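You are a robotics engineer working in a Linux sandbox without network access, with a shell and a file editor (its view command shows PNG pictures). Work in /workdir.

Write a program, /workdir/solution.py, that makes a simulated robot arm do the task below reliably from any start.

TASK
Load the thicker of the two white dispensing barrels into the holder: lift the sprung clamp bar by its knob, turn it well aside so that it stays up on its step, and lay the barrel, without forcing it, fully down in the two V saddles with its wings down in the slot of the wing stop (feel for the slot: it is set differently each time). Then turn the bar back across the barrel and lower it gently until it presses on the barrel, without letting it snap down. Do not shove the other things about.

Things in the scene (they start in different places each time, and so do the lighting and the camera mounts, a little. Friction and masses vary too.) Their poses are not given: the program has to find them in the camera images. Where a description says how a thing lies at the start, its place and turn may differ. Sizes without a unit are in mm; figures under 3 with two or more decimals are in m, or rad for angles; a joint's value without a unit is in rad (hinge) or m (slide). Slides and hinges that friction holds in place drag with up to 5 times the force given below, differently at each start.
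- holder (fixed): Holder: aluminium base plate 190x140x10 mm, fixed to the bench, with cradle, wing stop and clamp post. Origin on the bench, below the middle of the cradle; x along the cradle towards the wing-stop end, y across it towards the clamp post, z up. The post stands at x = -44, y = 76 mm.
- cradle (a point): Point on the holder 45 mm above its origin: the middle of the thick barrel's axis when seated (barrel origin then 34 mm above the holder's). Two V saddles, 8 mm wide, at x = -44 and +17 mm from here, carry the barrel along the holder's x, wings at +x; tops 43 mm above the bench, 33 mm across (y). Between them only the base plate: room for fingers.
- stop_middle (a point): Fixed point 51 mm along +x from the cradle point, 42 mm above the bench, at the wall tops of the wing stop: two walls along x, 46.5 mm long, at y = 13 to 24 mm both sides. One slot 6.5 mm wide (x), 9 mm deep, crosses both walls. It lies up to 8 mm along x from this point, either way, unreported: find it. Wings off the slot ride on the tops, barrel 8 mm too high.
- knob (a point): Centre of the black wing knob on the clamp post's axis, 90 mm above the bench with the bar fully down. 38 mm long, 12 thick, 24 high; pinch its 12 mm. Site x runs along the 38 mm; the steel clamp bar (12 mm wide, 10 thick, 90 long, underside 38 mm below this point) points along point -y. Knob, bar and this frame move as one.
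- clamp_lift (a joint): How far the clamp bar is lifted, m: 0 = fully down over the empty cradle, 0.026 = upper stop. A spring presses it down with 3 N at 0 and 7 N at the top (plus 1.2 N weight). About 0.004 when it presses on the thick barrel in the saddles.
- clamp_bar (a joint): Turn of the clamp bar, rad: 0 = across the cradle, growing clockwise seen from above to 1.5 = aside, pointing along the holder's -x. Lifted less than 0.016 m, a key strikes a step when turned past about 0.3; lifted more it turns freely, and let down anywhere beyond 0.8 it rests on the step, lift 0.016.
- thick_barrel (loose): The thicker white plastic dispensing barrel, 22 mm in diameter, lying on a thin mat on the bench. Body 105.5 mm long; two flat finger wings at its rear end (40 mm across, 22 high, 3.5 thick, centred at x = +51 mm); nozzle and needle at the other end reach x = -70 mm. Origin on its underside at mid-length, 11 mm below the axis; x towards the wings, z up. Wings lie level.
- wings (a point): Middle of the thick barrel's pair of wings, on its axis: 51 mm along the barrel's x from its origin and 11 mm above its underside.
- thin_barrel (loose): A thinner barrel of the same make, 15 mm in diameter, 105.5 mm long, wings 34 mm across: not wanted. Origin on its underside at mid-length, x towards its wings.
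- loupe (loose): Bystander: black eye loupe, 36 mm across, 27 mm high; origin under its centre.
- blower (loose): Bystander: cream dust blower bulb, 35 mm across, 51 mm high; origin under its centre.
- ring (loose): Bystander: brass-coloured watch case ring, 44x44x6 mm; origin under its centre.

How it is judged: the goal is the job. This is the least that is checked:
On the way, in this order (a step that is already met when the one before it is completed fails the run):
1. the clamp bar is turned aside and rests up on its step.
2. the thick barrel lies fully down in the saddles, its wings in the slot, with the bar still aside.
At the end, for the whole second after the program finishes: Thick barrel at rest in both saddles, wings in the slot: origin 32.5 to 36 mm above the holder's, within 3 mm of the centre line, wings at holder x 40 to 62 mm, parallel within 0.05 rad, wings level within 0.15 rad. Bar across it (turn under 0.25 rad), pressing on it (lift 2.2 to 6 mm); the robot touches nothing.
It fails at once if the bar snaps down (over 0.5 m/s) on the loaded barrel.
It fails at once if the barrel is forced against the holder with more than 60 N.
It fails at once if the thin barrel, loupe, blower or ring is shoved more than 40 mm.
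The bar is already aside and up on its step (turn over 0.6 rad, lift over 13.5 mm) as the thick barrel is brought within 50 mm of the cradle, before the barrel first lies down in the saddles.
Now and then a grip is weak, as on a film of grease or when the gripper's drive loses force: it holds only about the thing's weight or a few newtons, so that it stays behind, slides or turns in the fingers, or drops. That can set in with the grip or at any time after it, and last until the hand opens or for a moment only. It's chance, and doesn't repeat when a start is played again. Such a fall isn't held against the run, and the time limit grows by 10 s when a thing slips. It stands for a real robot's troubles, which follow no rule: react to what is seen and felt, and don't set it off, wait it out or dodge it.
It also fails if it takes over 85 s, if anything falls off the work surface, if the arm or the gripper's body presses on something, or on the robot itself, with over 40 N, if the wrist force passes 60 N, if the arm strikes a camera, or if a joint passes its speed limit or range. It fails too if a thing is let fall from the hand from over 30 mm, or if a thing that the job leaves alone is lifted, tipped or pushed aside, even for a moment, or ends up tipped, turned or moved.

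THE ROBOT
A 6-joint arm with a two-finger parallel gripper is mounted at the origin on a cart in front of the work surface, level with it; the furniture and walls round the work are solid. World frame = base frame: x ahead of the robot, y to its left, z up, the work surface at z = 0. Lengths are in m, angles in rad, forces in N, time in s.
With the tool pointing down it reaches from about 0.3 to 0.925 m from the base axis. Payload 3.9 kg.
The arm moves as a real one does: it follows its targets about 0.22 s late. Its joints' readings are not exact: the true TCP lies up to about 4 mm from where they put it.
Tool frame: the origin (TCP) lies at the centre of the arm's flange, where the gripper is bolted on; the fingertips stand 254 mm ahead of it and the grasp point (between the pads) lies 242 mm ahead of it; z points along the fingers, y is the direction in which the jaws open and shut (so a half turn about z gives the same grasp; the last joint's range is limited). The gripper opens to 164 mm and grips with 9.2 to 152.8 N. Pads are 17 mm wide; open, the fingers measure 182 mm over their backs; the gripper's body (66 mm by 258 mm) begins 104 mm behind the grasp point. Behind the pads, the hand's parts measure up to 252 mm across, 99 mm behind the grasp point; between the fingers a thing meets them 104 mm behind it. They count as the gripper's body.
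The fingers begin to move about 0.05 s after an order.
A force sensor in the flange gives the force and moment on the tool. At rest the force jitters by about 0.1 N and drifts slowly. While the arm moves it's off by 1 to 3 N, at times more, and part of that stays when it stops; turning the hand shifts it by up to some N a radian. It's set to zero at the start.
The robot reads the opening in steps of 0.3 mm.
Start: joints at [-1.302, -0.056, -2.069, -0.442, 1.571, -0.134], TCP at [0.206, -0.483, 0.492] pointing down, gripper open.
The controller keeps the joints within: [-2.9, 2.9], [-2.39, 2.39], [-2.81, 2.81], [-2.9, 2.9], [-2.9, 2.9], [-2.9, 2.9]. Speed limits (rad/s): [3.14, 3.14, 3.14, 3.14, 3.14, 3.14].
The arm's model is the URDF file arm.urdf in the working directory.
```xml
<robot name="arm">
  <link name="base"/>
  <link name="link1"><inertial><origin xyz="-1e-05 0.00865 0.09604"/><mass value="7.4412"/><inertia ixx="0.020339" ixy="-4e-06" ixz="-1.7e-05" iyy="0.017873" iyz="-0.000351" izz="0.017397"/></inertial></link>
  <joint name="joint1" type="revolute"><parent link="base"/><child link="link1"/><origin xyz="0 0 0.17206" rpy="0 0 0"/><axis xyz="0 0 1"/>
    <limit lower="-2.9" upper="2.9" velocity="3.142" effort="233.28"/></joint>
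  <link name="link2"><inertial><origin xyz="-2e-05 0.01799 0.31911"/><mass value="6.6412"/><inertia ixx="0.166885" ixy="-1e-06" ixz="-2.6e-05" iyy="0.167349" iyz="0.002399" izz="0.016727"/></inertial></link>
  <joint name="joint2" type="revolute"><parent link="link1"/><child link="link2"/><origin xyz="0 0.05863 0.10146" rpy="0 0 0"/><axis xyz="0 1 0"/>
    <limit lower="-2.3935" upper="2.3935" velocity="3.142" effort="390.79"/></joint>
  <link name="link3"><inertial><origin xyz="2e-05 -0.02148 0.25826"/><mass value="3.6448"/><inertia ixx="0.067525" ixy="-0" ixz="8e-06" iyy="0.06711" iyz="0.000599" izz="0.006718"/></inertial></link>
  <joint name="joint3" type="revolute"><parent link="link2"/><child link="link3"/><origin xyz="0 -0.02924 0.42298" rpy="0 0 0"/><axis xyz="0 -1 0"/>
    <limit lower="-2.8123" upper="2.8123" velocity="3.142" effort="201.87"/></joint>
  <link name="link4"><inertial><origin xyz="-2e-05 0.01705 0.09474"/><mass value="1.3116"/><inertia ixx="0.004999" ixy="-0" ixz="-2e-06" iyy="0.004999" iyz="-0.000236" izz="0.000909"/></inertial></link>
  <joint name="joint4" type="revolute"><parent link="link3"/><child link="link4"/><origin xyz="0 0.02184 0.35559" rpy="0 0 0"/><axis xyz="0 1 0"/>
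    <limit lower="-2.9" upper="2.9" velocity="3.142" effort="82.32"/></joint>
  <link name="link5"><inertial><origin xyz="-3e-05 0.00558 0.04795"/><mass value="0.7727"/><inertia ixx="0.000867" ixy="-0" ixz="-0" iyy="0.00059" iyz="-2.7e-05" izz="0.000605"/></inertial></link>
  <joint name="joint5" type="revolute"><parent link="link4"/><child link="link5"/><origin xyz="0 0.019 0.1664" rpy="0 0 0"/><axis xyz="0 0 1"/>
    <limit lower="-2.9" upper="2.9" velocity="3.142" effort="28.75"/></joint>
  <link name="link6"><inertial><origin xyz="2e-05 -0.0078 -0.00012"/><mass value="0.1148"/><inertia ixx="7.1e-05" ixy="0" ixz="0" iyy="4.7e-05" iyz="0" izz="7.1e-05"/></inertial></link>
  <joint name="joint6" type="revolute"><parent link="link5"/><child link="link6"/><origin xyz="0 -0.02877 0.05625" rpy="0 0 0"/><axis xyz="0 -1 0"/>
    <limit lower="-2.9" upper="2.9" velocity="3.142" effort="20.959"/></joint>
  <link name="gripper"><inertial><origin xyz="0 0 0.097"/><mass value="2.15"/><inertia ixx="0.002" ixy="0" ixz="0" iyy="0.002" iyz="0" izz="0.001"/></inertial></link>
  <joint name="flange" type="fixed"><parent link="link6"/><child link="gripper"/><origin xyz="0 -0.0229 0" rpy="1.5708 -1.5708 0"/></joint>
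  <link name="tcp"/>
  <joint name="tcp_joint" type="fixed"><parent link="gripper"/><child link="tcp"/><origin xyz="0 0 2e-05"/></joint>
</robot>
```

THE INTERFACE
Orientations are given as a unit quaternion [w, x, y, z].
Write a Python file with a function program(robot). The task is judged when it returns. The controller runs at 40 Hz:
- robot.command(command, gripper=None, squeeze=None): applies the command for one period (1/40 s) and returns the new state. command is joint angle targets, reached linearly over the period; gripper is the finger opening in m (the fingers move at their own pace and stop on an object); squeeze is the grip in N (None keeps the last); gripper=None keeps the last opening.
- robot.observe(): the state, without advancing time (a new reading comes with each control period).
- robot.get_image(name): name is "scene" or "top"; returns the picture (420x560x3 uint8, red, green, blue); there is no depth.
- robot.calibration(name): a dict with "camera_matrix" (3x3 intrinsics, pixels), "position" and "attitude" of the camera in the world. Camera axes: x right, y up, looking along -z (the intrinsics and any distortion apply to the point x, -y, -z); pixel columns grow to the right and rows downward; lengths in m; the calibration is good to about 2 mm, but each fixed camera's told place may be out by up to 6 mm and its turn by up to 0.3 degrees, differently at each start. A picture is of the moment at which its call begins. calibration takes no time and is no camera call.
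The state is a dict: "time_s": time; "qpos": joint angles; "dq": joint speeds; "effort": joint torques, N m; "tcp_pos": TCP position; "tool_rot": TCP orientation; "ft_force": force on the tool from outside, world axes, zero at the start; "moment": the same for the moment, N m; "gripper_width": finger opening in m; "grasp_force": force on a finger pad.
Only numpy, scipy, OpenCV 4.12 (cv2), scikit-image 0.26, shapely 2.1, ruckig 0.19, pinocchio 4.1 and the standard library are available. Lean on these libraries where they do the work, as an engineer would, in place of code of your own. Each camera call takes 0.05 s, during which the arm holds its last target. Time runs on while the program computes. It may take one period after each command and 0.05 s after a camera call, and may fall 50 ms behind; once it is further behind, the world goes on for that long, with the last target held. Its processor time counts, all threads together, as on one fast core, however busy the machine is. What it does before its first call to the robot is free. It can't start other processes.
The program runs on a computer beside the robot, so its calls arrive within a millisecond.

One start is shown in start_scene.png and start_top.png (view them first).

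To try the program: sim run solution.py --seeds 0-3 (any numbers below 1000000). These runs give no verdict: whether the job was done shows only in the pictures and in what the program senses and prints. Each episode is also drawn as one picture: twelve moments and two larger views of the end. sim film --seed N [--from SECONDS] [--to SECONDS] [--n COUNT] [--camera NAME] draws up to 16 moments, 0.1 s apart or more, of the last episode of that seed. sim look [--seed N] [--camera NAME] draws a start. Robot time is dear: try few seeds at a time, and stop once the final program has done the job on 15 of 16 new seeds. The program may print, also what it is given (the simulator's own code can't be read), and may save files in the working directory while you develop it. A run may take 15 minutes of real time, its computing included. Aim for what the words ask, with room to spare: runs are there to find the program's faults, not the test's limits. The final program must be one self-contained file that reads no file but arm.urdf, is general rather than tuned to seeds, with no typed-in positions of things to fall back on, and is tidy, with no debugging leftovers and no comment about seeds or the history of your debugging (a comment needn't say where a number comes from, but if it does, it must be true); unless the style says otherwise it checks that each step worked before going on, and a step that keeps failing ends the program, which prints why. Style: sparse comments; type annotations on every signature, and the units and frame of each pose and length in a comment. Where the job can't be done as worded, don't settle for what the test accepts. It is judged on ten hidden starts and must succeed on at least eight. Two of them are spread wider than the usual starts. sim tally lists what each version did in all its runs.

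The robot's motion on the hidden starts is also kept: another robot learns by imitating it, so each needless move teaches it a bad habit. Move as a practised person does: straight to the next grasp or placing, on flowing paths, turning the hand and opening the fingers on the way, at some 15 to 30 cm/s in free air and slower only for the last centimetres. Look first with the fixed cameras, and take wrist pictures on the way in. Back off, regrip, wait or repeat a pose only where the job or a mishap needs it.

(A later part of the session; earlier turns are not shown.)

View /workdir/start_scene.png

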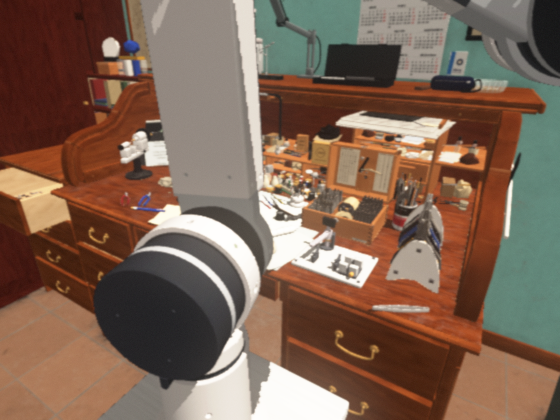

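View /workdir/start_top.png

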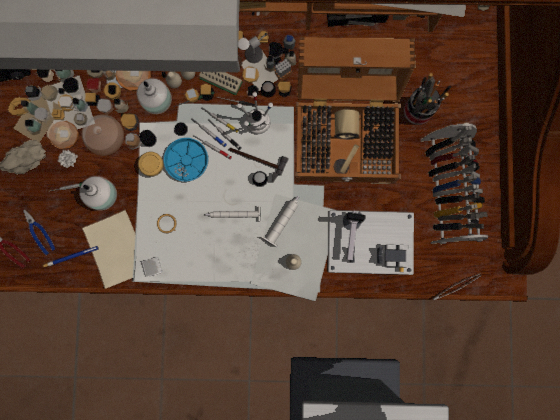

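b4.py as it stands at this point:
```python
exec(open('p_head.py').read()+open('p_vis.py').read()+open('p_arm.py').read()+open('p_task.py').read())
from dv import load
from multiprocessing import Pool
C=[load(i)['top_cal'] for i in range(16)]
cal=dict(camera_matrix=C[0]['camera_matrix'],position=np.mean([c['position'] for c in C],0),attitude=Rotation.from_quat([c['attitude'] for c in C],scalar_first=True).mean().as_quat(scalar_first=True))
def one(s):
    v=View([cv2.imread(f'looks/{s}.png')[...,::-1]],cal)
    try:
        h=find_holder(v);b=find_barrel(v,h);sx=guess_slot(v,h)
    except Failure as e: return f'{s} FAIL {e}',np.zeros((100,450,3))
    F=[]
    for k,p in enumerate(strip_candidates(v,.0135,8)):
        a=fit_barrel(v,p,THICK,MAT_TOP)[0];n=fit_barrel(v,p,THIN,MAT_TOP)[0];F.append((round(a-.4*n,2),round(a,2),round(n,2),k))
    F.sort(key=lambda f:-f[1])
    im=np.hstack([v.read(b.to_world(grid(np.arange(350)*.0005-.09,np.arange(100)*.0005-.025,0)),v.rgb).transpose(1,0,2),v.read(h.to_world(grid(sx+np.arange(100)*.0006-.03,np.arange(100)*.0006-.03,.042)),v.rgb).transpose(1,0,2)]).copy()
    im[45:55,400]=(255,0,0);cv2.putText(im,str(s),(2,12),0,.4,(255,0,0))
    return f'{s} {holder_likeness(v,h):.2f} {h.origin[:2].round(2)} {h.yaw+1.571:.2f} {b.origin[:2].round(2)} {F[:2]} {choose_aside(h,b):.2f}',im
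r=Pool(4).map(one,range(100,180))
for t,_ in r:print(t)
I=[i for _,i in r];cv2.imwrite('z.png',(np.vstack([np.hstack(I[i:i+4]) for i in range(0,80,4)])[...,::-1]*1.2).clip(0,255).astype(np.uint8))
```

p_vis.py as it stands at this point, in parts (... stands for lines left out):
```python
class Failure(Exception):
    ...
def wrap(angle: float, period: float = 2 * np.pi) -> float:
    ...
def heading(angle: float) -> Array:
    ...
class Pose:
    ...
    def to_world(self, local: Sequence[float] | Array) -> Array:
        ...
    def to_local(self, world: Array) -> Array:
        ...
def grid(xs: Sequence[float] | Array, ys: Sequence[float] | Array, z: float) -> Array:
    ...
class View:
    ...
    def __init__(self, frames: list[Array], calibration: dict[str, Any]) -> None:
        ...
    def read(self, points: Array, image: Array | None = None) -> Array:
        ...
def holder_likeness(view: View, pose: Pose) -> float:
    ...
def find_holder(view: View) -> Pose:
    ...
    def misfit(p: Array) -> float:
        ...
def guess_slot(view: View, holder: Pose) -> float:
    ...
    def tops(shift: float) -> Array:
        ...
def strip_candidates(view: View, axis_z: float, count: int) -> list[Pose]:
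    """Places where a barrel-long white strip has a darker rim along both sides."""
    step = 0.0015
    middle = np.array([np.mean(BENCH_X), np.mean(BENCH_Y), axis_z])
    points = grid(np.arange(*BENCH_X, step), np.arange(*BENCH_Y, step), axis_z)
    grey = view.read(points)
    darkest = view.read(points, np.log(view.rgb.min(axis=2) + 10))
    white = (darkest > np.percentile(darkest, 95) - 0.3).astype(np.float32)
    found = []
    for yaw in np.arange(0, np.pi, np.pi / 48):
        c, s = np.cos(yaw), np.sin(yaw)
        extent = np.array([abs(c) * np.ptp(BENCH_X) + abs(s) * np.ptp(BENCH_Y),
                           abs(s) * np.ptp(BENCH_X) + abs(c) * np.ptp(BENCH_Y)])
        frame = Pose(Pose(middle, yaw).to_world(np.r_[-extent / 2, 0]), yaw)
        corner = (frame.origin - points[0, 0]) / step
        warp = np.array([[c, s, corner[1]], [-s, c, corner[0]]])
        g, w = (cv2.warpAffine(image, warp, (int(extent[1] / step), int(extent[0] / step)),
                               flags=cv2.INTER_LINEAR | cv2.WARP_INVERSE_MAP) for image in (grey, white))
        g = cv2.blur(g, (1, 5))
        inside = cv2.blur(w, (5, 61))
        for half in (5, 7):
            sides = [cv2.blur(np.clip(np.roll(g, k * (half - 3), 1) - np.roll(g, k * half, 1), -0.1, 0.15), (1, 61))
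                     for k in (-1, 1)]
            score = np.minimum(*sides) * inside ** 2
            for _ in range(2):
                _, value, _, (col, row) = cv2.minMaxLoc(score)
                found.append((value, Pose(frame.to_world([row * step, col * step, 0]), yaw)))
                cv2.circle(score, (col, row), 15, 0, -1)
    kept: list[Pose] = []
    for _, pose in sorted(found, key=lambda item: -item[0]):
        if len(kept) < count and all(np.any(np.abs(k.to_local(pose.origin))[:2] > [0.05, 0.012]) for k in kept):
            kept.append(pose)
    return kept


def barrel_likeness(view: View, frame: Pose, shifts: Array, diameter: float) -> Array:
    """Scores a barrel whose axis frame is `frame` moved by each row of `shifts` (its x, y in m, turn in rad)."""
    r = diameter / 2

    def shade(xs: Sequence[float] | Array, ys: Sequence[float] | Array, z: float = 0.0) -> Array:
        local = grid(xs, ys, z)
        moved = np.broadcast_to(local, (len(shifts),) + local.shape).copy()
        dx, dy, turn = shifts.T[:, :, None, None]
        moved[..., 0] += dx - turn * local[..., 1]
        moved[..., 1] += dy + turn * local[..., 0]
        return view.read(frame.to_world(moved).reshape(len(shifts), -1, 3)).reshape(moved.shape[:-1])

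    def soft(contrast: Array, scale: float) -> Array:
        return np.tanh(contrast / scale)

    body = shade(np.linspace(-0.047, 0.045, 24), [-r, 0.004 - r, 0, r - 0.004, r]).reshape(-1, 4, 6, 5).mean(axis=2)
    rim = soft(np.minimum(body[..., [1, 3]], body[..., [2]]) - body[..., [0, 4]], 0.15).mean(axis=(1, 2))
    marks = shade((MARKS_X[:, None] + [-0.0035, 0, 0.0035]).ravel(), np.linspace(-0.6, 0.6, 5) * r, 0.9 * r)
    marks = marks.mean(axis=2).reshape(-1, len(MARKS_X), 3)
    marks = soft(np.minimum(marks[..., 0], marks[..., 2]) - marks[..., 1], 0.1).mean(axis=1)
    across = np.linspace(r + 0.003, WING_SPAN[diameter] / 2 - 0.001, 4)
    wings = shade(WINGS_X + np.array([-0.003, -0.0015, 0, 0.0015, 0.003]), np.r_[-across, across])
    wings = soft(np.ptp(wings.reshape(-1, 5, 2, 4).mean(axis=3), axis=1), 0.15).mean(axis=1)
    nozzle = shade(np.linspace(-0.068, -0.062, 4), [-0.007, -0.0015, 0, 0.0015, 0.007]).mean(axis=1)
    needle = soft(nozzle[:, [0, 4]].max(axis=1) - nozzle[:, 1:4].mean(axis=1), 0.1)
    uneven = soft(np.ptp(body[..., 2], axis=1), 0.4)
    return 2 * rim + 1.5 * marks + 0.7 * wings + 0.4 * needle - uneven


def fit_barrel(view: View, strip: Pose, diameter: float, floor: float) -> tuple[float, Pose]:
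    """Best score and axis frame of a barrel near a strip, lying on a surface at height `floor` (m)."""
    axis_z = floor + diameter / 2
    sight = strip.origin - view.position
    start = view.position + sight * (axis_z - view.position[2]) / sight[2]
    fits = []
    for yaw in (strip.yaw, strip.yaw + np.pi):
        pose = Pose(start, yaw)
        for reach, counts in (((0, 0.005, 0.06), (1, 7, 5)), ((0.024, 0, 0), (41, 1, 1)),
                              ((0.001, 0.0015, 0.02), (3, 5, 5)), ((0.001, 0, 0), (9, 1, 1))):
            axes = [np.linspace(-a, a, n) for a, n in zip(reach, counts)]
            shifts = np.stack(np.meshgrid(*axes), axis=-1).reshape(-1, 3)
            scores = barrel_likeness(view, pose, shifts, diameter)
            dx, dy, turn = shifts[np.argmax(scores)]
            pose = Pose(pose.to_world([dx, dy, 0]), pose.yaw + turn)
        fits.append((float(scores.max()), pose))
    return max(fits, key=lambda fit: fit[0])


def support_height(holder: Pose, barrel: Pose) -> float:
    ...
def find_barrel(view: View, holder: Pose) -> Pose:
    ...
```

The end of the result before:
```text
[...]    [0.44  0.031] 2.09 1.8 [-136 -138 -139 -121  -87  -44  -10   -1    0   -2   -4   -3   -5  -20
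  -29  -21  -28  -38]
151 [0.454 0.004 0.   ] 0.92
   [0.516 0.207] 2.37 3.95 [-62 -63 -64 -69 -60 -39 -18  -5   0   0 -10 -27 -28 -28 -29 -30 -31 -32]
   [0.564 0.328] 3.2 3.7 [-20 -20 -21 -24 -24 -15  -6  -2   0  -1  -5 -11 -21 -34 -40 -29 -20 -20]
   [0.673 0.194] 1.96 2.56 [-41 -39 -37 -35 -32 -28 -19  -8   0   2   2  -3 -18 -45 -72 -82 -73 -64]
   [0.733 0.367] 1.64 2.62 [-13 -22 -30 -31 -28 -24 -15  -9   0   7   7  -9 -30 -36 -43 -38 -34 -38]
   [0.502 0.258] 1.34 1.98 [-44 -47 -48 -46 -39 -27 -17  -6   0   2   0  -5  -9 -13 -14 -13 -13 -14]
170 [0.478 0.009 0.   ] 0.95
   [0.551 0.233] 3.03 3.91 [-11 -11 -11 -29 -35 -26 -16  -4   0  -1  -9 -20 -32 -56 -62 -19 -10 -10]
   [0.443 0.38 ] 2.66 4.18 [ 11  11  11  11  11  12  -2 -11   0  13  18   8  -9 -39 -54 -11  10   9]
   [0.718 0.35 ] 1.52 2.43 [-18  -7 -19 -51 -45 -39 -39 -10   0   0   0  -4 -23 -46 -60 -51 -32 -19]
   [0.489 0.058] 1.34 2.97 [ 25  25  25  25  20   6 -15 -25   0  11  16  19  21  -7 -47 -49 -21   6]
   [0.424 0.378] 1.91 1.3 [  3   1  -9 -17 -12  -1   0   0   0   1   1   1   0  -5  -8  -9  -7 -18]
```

```bash
cd /workdir; python - <<'E'
s=open('p_vis.py').read()
def sub(a,b):
    global s;assert a in s,a;s=s.replace(a,b)
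a=s.index('    body = shade(');b=s.index('    marks = shade(')
s=s[:a]+'''    body = shade(np.linspace(-0.047, 0.045, 24), r * np.array([-1, -0.6, -0.3, 0, 0.3, 0.6, 1]))
    body = body.reshape(-1, 4, 6, 7).mean(axis=2)
    rims = soft(body[..., 2:5].mean(axis=2, keepdims=True) - body[..., [0, 6]], 0.2).mean(axis=1)
    rim = (rims.mean(axis=1) + rims.min(axis=1)) / 2
    # A round body only darkens towards its rims.
    inner_dip = np.maximum(np.diff(body[..., 3:]).max(axis=2), np.diff(body[..., 3::-1]).max(axis=2))
    flawed = soft(np.maximum(inner_dip - 0.02, 0), 0.15).mean(axis=1)
'''+s[b:]
sub("np.ptp(body[..., 2], axis=1), 0.4)","np.ptp(body[..., 3], axis=1), 0.4)")
sub("return 2 * rim + 1.5 * marks + 0.7 * wings + 0.4 * needle - uneven","return 1.6 * rim + 2 * marks + 0.7 * wings + 0.4 * needle - 0.7 * uneven - flawed")
sub("- marks[..., 1], 0.1).mean(axis=1)","- marks[..., 1], 0.07).mean(axis=1)")
sub('''    darkest = view.read(points, np.log(view.rgb.min(axis=2) + 10))
    white = (darkest > np.percentile(darkest, 95) - 0.3).astype(np.float32)
''','''    darkest = view.read(points, np.log(view.rgb.min(axis=2) + 10))
    white = ((darkest > np.percentile(darkest, 95) - 0.8) & (darkest > grey - 0.15)).astype(np.float32)
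''')
open('p_vis.py','w').write(s)
E
cat > b4.py <<'E'
exec(open('lk.py').read())
from multiprocessing import Pool
def one(s):
    v=getview(s);h=find_holder(v);sx=guess_slot(v,h)
    F=[]
    for k,p in enumerate(strip_candidates(v,.0135,10)):
        a,q=fit_barrel(v,p,THICK,MAT_TOP);n=fit_barrel(v,p,THIN,MAT_TOP)[0];F.append((a,n,k,q))
    F.sort(key=lambda f:-max(f[:2]));two=sorted(F[:2],key=lambda f:-f[0]);b=two[0][3]
    im=np.hstack([v.read(b.to_world(grid(np.arange(350)*.0005-.09,np.arange(80)*.0006-.024,0)),v.rgb).transpose(1,0,2),v.read(h.to_world(grid(sx+np.arange(100)*.0006-.03,np.arange(80)*.00075-.03,.042)),v.rgb).transpose(1,0,2)]).copy()
    im[35:45,400]=(255,0,0);cv2.putText(im,str(s),(2,12),0,.4,(255,0,0))
    return [s,holder_likeness(v,h),*two[0][:3],*two[1][:3],max(f[0] for f in F[2:]),max(f[1] for f in F[2:])],im
r=Pool(4).map(one,[*range(16),*range(100,180)])
np.set_printoptions(precision=2,suppress=True,linewidth=150)
A=np.array([t for t,_ in r]);print('s holder | thickB: thick thin rank | thinB: thick thin rank | clutter thick thin');print(np.percentile(A,[0,5,50,95,100],axis=0))
m=A[:,2]-np.maximum(A[:,5],A[:,8]);print(np.c_[A,m][np.argsort(m)[:8]])
I=[i for _,i in r];cv2.imwrite('z.png',(np.vstack([np.hstack(I[i:i+4]) for i in range(0,96,4)])[...,::-1]*1.2).clip(0,255).astype(np.uint8))
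E
python b4.py
```

View /workdir/z.png

```text
s holder | thickB: thick thin rank | thinB: thick thin rank | clutter thick thin
[[  0.     0.86   3.38   3.16   0.     0.66   2.97   0.     1.97   1.85]
 [  4.75   0.89   3.72   3.41   0.     0.91   3.54   0.     2.05   2.11]
 [131.5    0.93   4.25   4.05   0.     1.8    4.03   1.     2.4    2.44]
 [174.25   0.97   4.48   4.3    2.     3.31   4.3    3.25   2.72   2.92]
 [179.     0.99   4.54   4.38   3.     3.54   4.43   6.     3.     3.22]]
[[163.     0.9    3.44   3.76   1.     3.31   3.8    0.     2.05   3.14   0.13]
 [140.     0.95   3.84   3.99   1.     3.54   4.04   0.     2.61   2.88   0.3 ]
 [111.     0.89   3.86   4.17   1.     3.5    3.88   0.     2.45   2.65   0.36]
 [151.     0.92   3.86   3.91   2.     3.46   3.72   0.     3.     2.81   0.4 ]
 [154.     0.9    3.82   3.89   3.     3.39   3.97   0.     2.21   2.54   0.44]
 [162.     0.93   3.87   3.9    3.     3.27   3.78   0.     2.62   2.33   0.6 ]
 [146.     0.9    3.48   3.73   2.     2.72   3.63   0.     2.18   2.32   0.75]
 [117.     0.9    4.04   3.86   0.     3.27   3.99   1.     2.27   2.69   0.77]]
```

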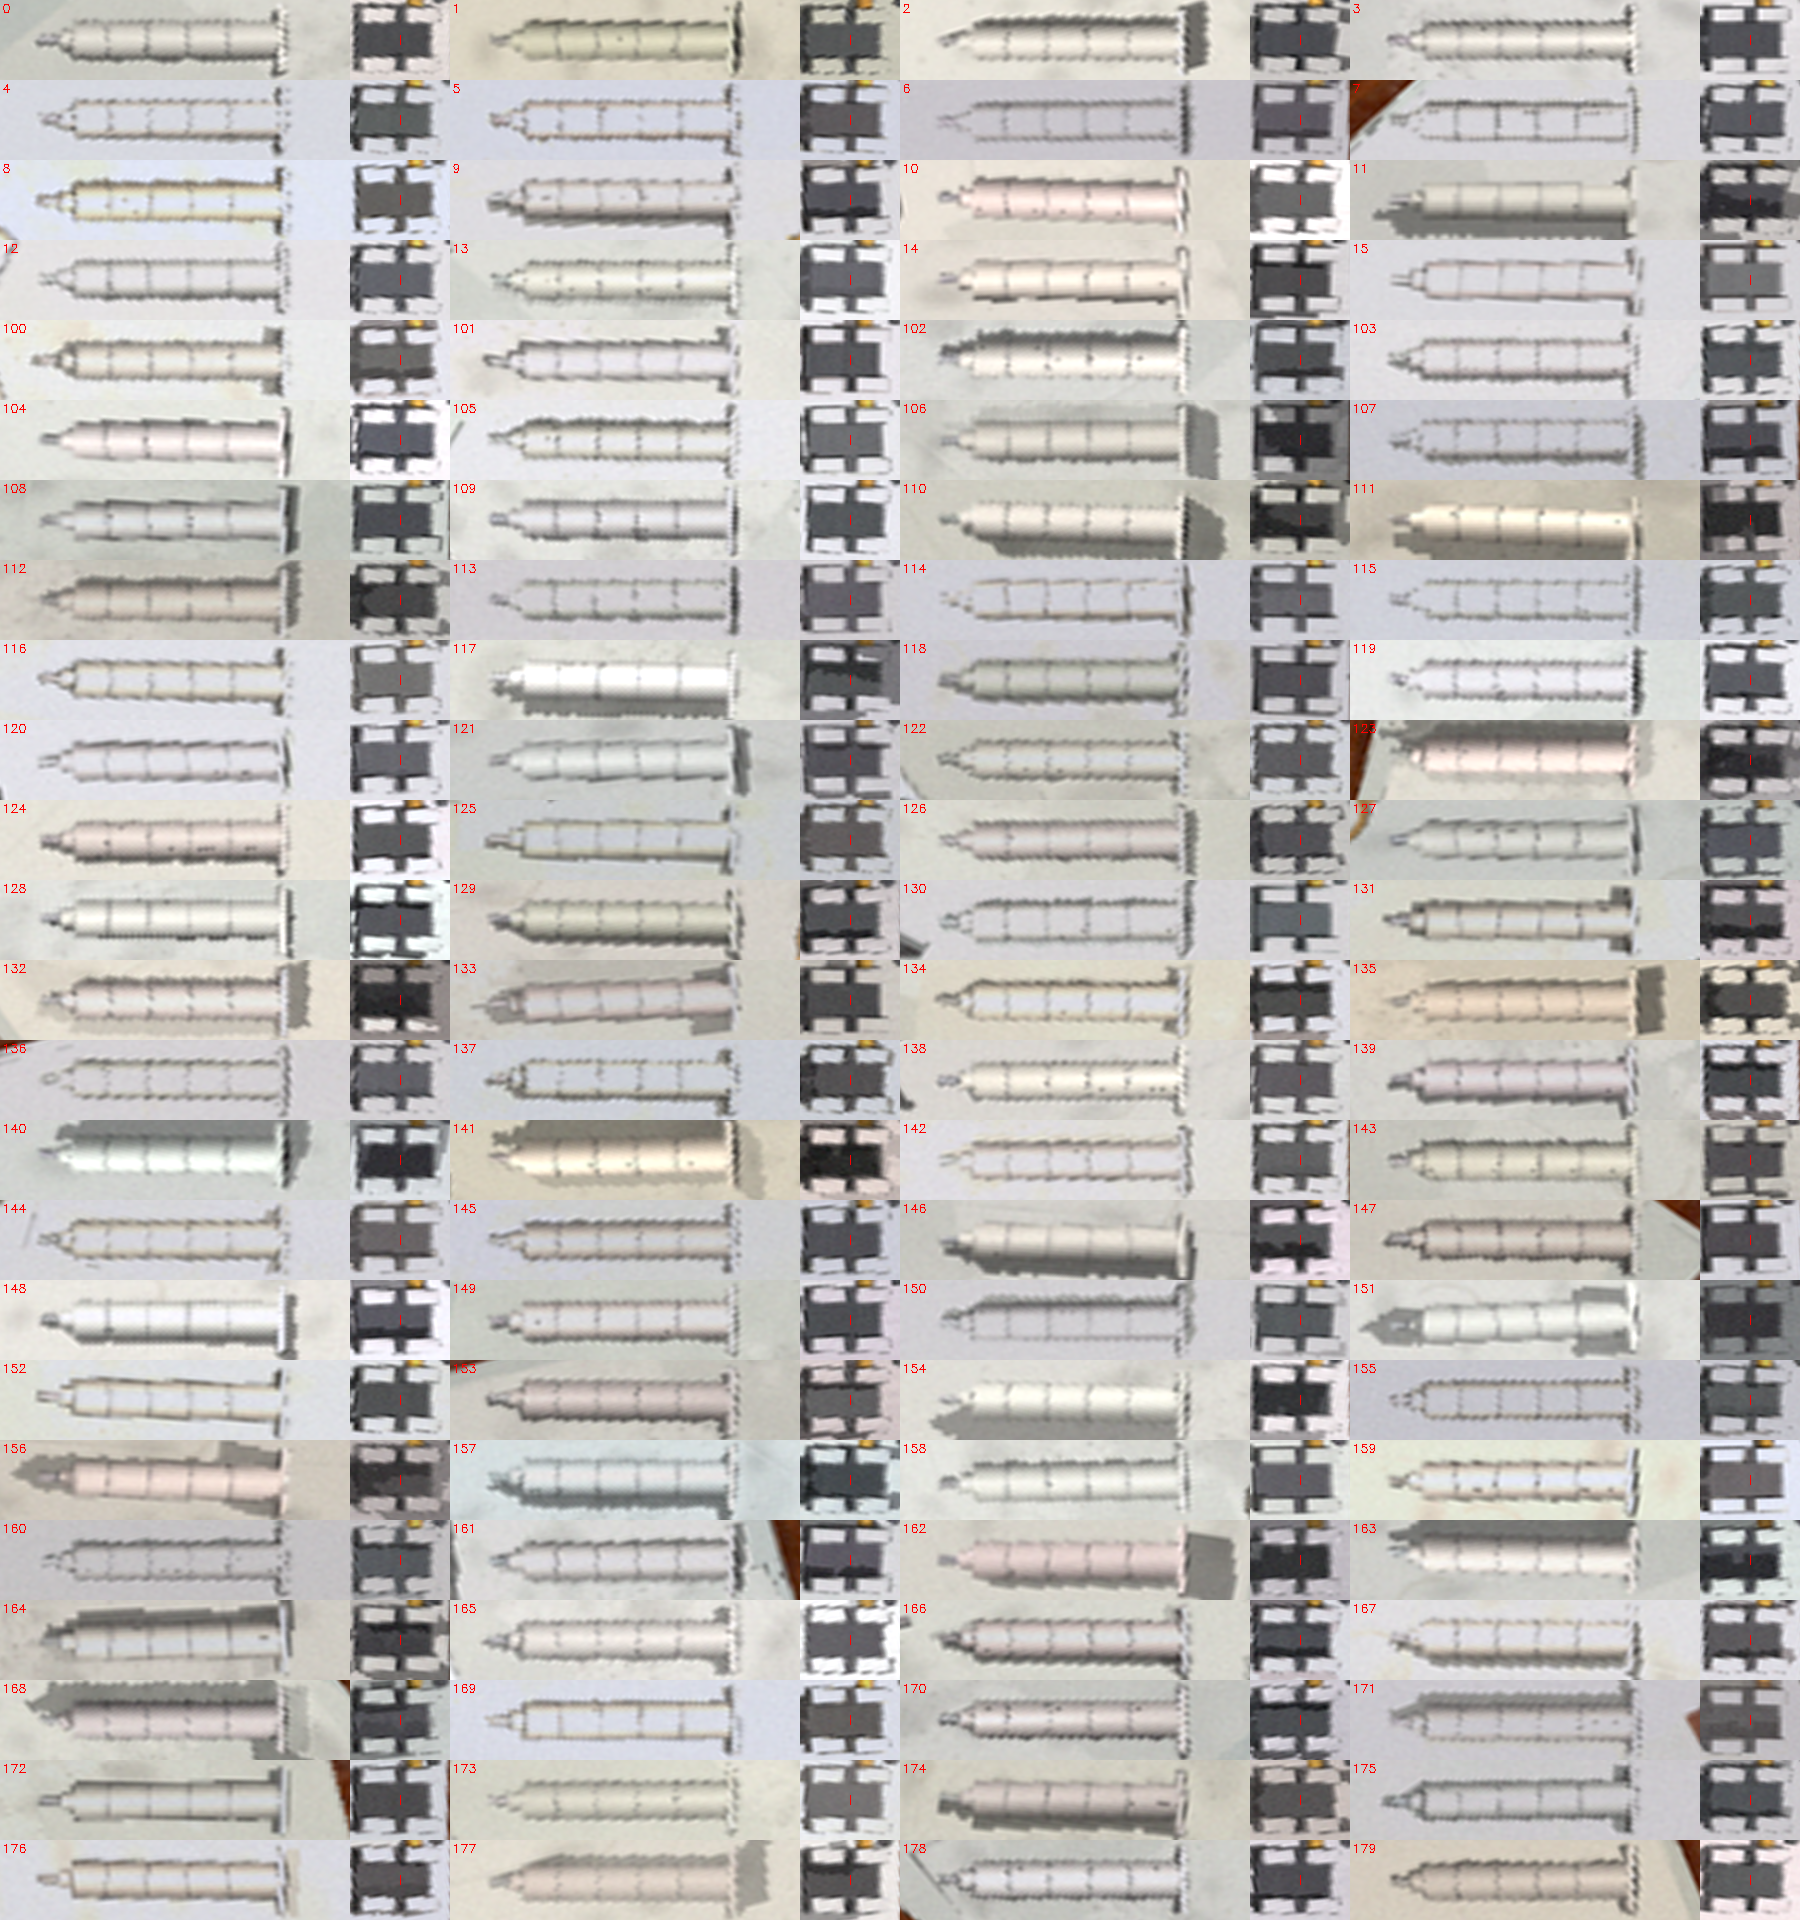

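```bash
cd /workdir; cp p_vis.py p_vis.bak; python - <<'E'
s=open('p_vis.py').read()
a=s.index('    marks = shade(');b=s.index('    across = np.linspace(r')
s=s[:a]+'''    bands = []
    for side in (-0.65, 0.0, 0.65):
        band = shade((MARKS_X[:, None] + [-0.0035, 0, 0.0035]).ravel(), (side + np.array([-0.2, 0, 0.2])) * r,
                     r * np.sqrt(1 - side ** 2)).mean(axis=2).reshape(-1, len(MARKS_X), 3)
        bands.append(soft(np.minimum(band[..., 0], band[..., 2]) - band[..., 1], 0.07).mean(axis=1))
    marks = 0.7 * np.mean(bands, axis=0) + 0.3 * np.min(bands, axis=0)
'''+s[b:]
s=s.replace("2 * marks","2.5 * marks")
open('p_vis.py','w').write(s)
E
python b4.py
```

View /workdir/z.png

```text
s holder | thickB: thick thin rank | thinB: thick thin rank | clutter thick thin
[[  0.     0.86   3.03   3.5    0.    -0.1    1.76   0.     1.63   1.64]
 [  4.75   0.89   3.78   3.6    0.     0.27   3.54   0.     1.69   1.76]
 [131.5    0.93   4.53   4.36   0.     1.32   4.23   1.     1.99   2.08]
 [174.25   0.97   4.86   4.7    2.     3.18   4.56   3.25   2.4    2.59]
 [179.     0.99   4.96   4.82   3.     3.45   4.74   6.     2.73   2.81]]
[[163.     0.9    3.03   3.63   1.     2.76   3.6    0.     2.06   2.41   0.28]
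 [154.     0.9    3.75   4.11   3.     3.28   4.36   0.     1.85   1.75   0.46]
 [111.     0.89   4.12   4.28   1.     3.45   4.2    0.     1.97   2.37   0.68]
 [140.     0.95   4.11   4.41   1.     3.36   4.33   0.     1.98   2.1    0.75]
 [162.     0.93   4.19   4.27   3.     3.22   4.08   0.     2.24   2.23   0.97]
 [117.     0.9    4.35   4.27   0.     3.16   4.32   1.     2.3    2.46   1.19]
 [151.     0.92   4.     4.13   2.     2.73   3.91   0.     1.73   2.06   1.27]
 [146.     0.9    3.64   4.01   2.     2.33   4.     0.     1.97   1.8    1.31]]
```

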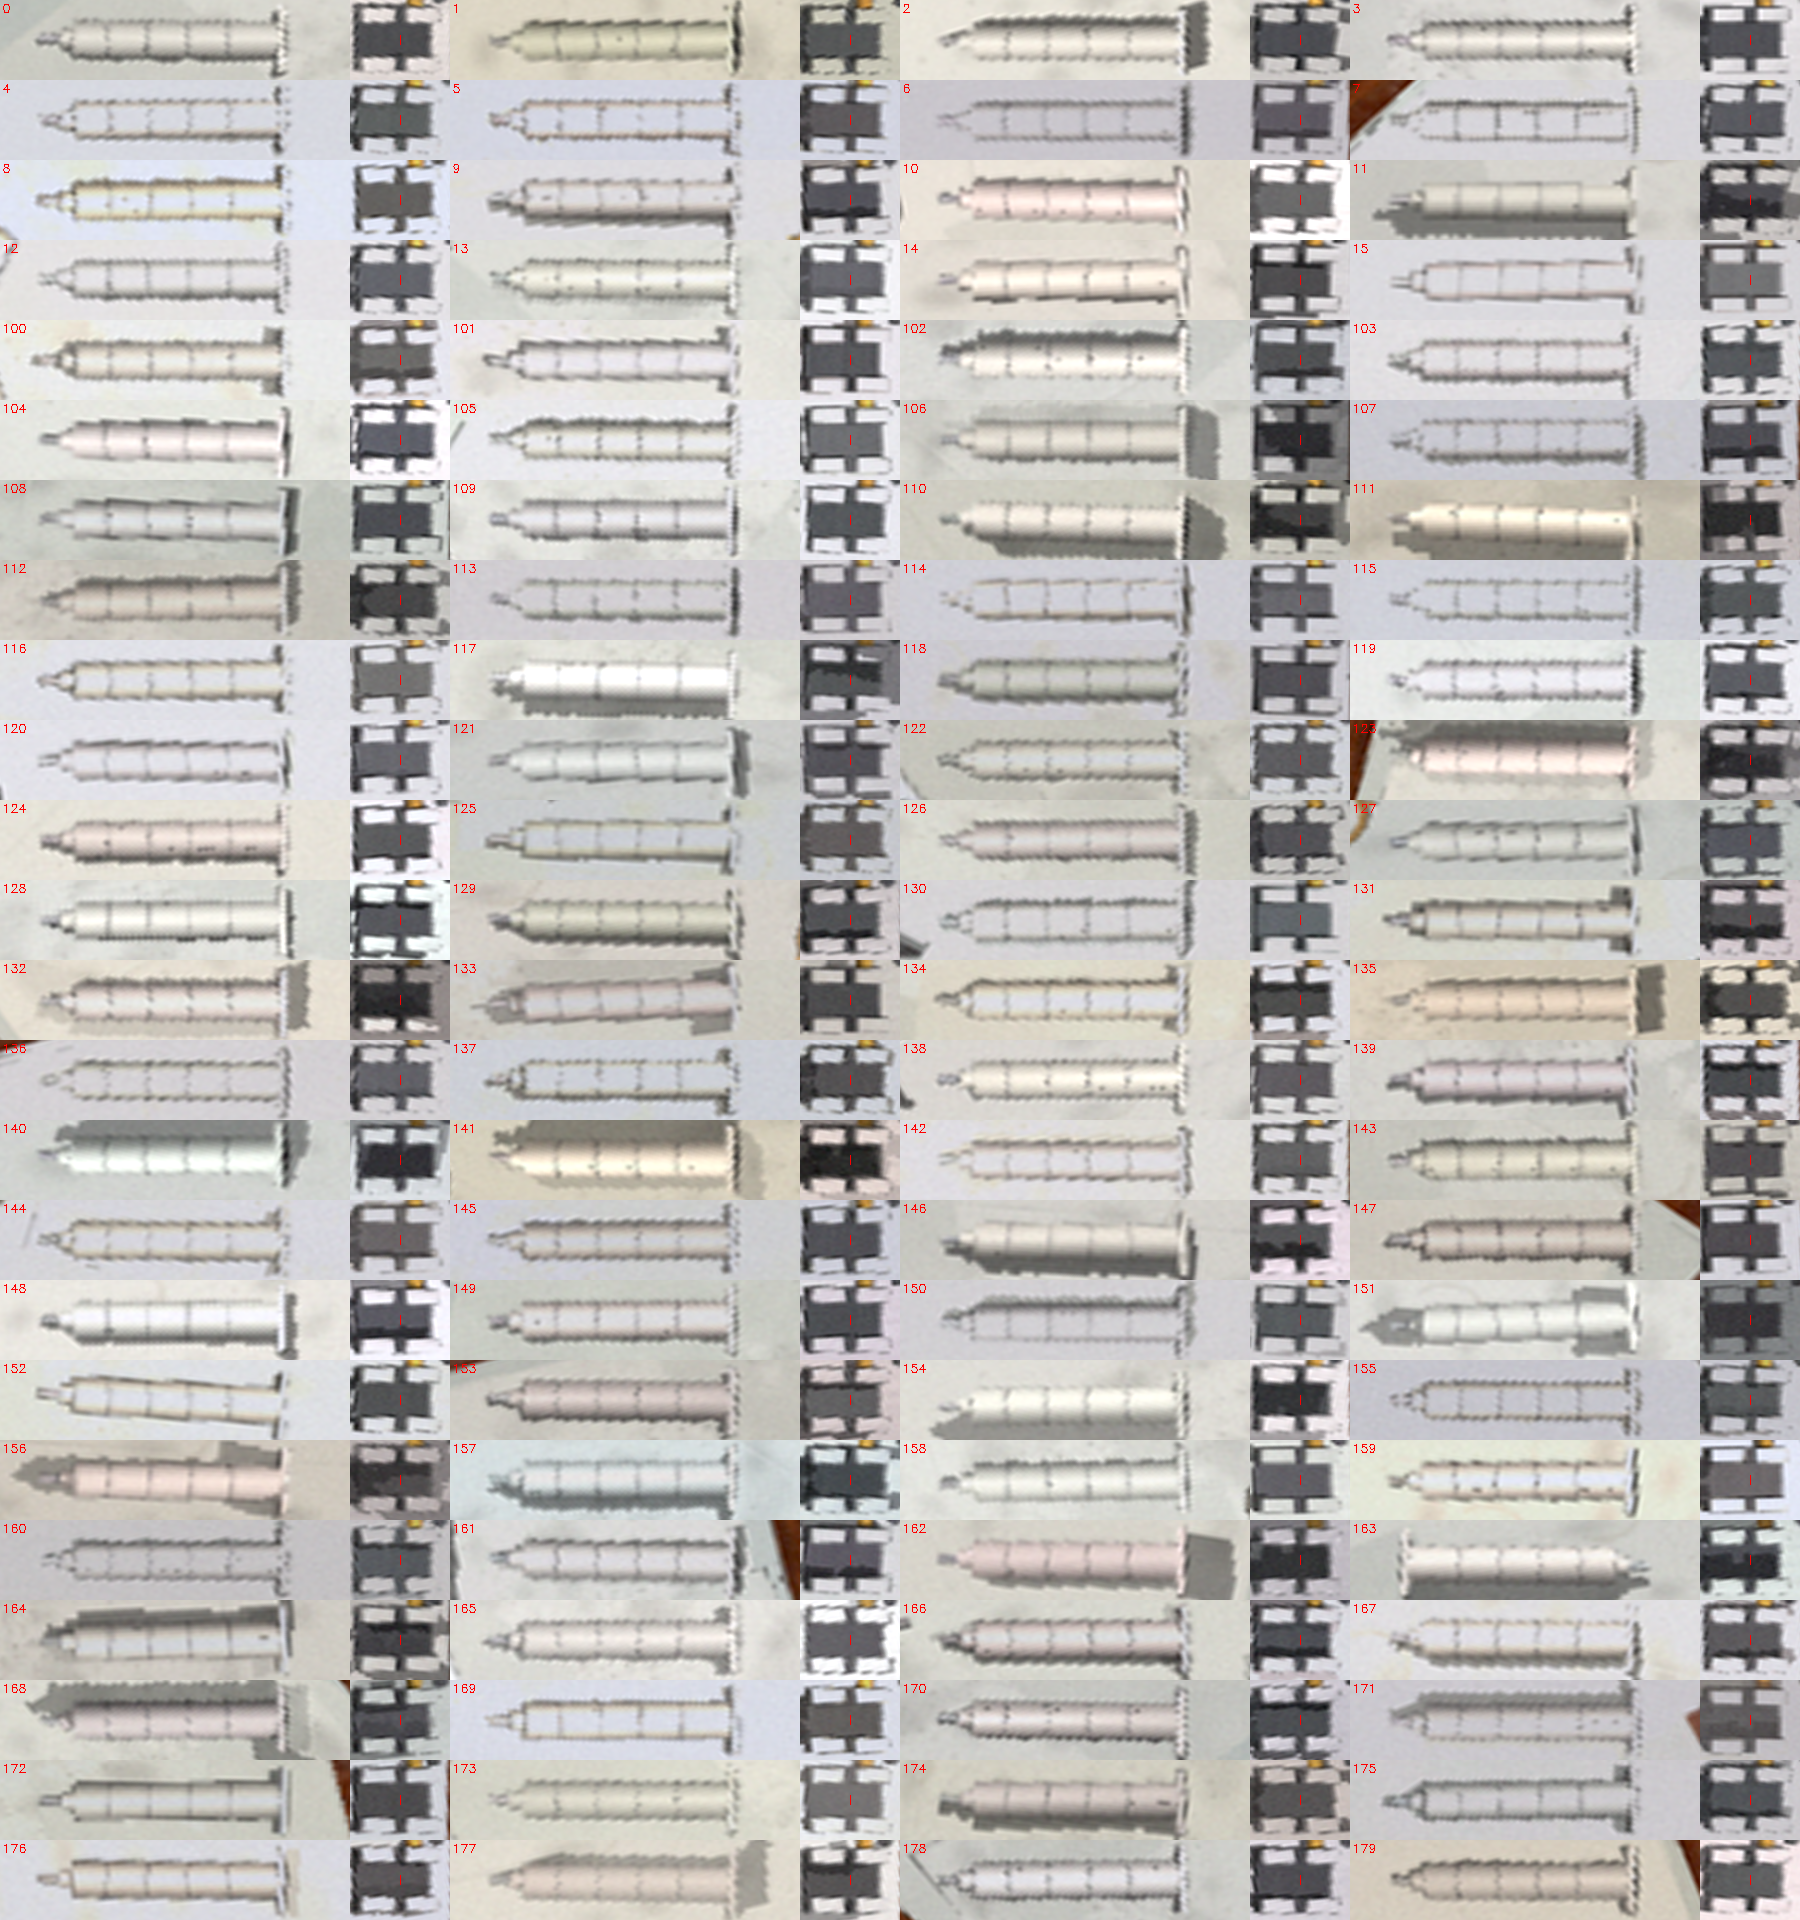

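```bash
cd /workdir; python - <<'E'
s=open('p_vis.py').read()
def sub(a,b):
    global s;assert a in s,a;s=s.replace(a,b)
a=s.index('    wings = shade(');b=s.index('    nozzle = shade')
s=s[:a]+'''    wings = shade(WINGS_X + np.linspace(-0.0035, 0.0035, 5), np.r_[-across, across])
    wings = soft(np.ptp(wings.reshape(-1, 5, 2, 4).mean(axis=3), axis=1), 0.12)
    wings = (wings.mean(axis=1) + 2 * wings.min(axis=1)) / 3
'''+s[b:]
a=s.index('    nozzle = shade');b=s.index('    uneven =')
s=s[:a]+'''    # The body's light top ends at the nozzle, where the darker needle sticks out.
    needle = shade(np.linspace(-0.068, -0.062, 4), [-0.0015, 0, 0.0015]).mean(axis=(1, 2))
    needle = soft(body[..., 3].mean(axis=1) - needle, 0.15)
'''+s[b:]
sub("0.7 * wings + 0.4 * needle","1.3 * wings + 0.6 * needle")
sub('''((0.024, 0, 0), (41, 1, 1)),
                              ((0.001, 0.0015, 0.02), (3, 5, 5)), ((0.001, 0, 0), (9, 1, 1))):''','''((0.024, 0, 0), (41, 1, 1)),
                              ((0, 0.003, 0.04), (1, 5, 5)), ((0.020, 0, 0), (3, 1, 1)),
                              ((0.001, 0.001, 0.015), (3, 3, 3)), ((0.001, 0, 0), (9, 1, 1))):''')
open('p_vis.py','w').write(s)
l=open('lk.py').read().replace("open('p_vis.py').read()","open('p_vis.py').read().replace('    return max(fits, key=lambda fit: fit[0])\\n','    DM.append(abs(fits[0][0]-fits[1][0]))\\n    return max(fits, key=lambda fit: fit[0])\\n')")
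open('lk.py','w').write('DM=[]\n'+l)
b=open('b4.py').read().replace("F.append((a,n,k,q))","F.append((a,n,k,q,DM[-2]))").replace("max(f[1] for f in F[2:])]","max(f[1] for f in F[2:]),two[0][4]]").replace("I=[i for","print(A[np.argsort(A[:,10])[:6]])\nI=[i for")
open('b4.py','w').write(b)
E
python b4.py
```

View /workdir/z.png

```text
s holder | thickB: thick thin rank | thinB: thick thin rank | clutter thick thin
[[  0.     0.86   4.35   4.24   0.     0.42   3.28   0.     2.19   2.43   0.58]
 [  4.75   0.89   4.59   4.41   0.     1.01   4.21   0.     2.33   2.56   0.92]
 [131.5    0.93   5.31   5.17   0.     1.99   4.97   1.     2.71   2.83   1.28]
 [174.25   0.97   5.63   5.47   2.     3.88   5.34   3.25   3.24   3.59   1.74]
 [179.     0.99   5.76   5.6    3.     4.14   5.54   6.     3.49   3.68   1.85]]
[[163.     0.9    4.35   4.9    1.     3.55   4.67   0.     2.82   3.03   0.58   0.81]
 [154.     0.9    4.85   5.03   3.     3.98   5.15   0.     2.74   2.56   0.92   0.87]
 [140.     0.95   5.15   5.42   1.     4.14   5.17   0.     2.67   3.15   0.98   1.  ]
 [162.     0.93   4.94   5.04   3.     3.85   4.82   0.     2.87   3.12   1.18   1.1 ]
 [111.     0.89   5.17   5.4    1.     4.04   5.07   0.     3.14   3.06   0.89   1.13]
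 [117.     0.9    5.08   5.17   0.     3.94   5.15   1.     3.35   3.29   0.93   1.14]
 [146.     0.9    4.4    4.8    2.     3.     4.73   0.     2.35   2.59   1.09   1.4 ]
 [151.     0.92   5.52   5.21   2.     4.04   4.97   0.     2.56   2.83   1.46   1.48]]
[[163.     0.9    4.35   4.9    1.     3.55   4.67   0.     2.82   3.03   0.58]
 [167.     0.89   4.78   4.4    1.     2.61   5.23   0.     2.65   2.43   0.73]
 [176.     0.92   5.     5.08   0.     0.92   4.6    3.     2.19   2.97   0.81]
 [111.     0.89   5.17   5.4    1.     4.04   5.07   0.     3.14   3.06   0.89]
 [154.     0.9    4.85   5.03   3.     3.98   5.15   0.     2.74   2.56   0.92]
 [141.     0.95   5.51   5.34   0.     3.     4.57   1.     2.71   3.15   0.92]]
```

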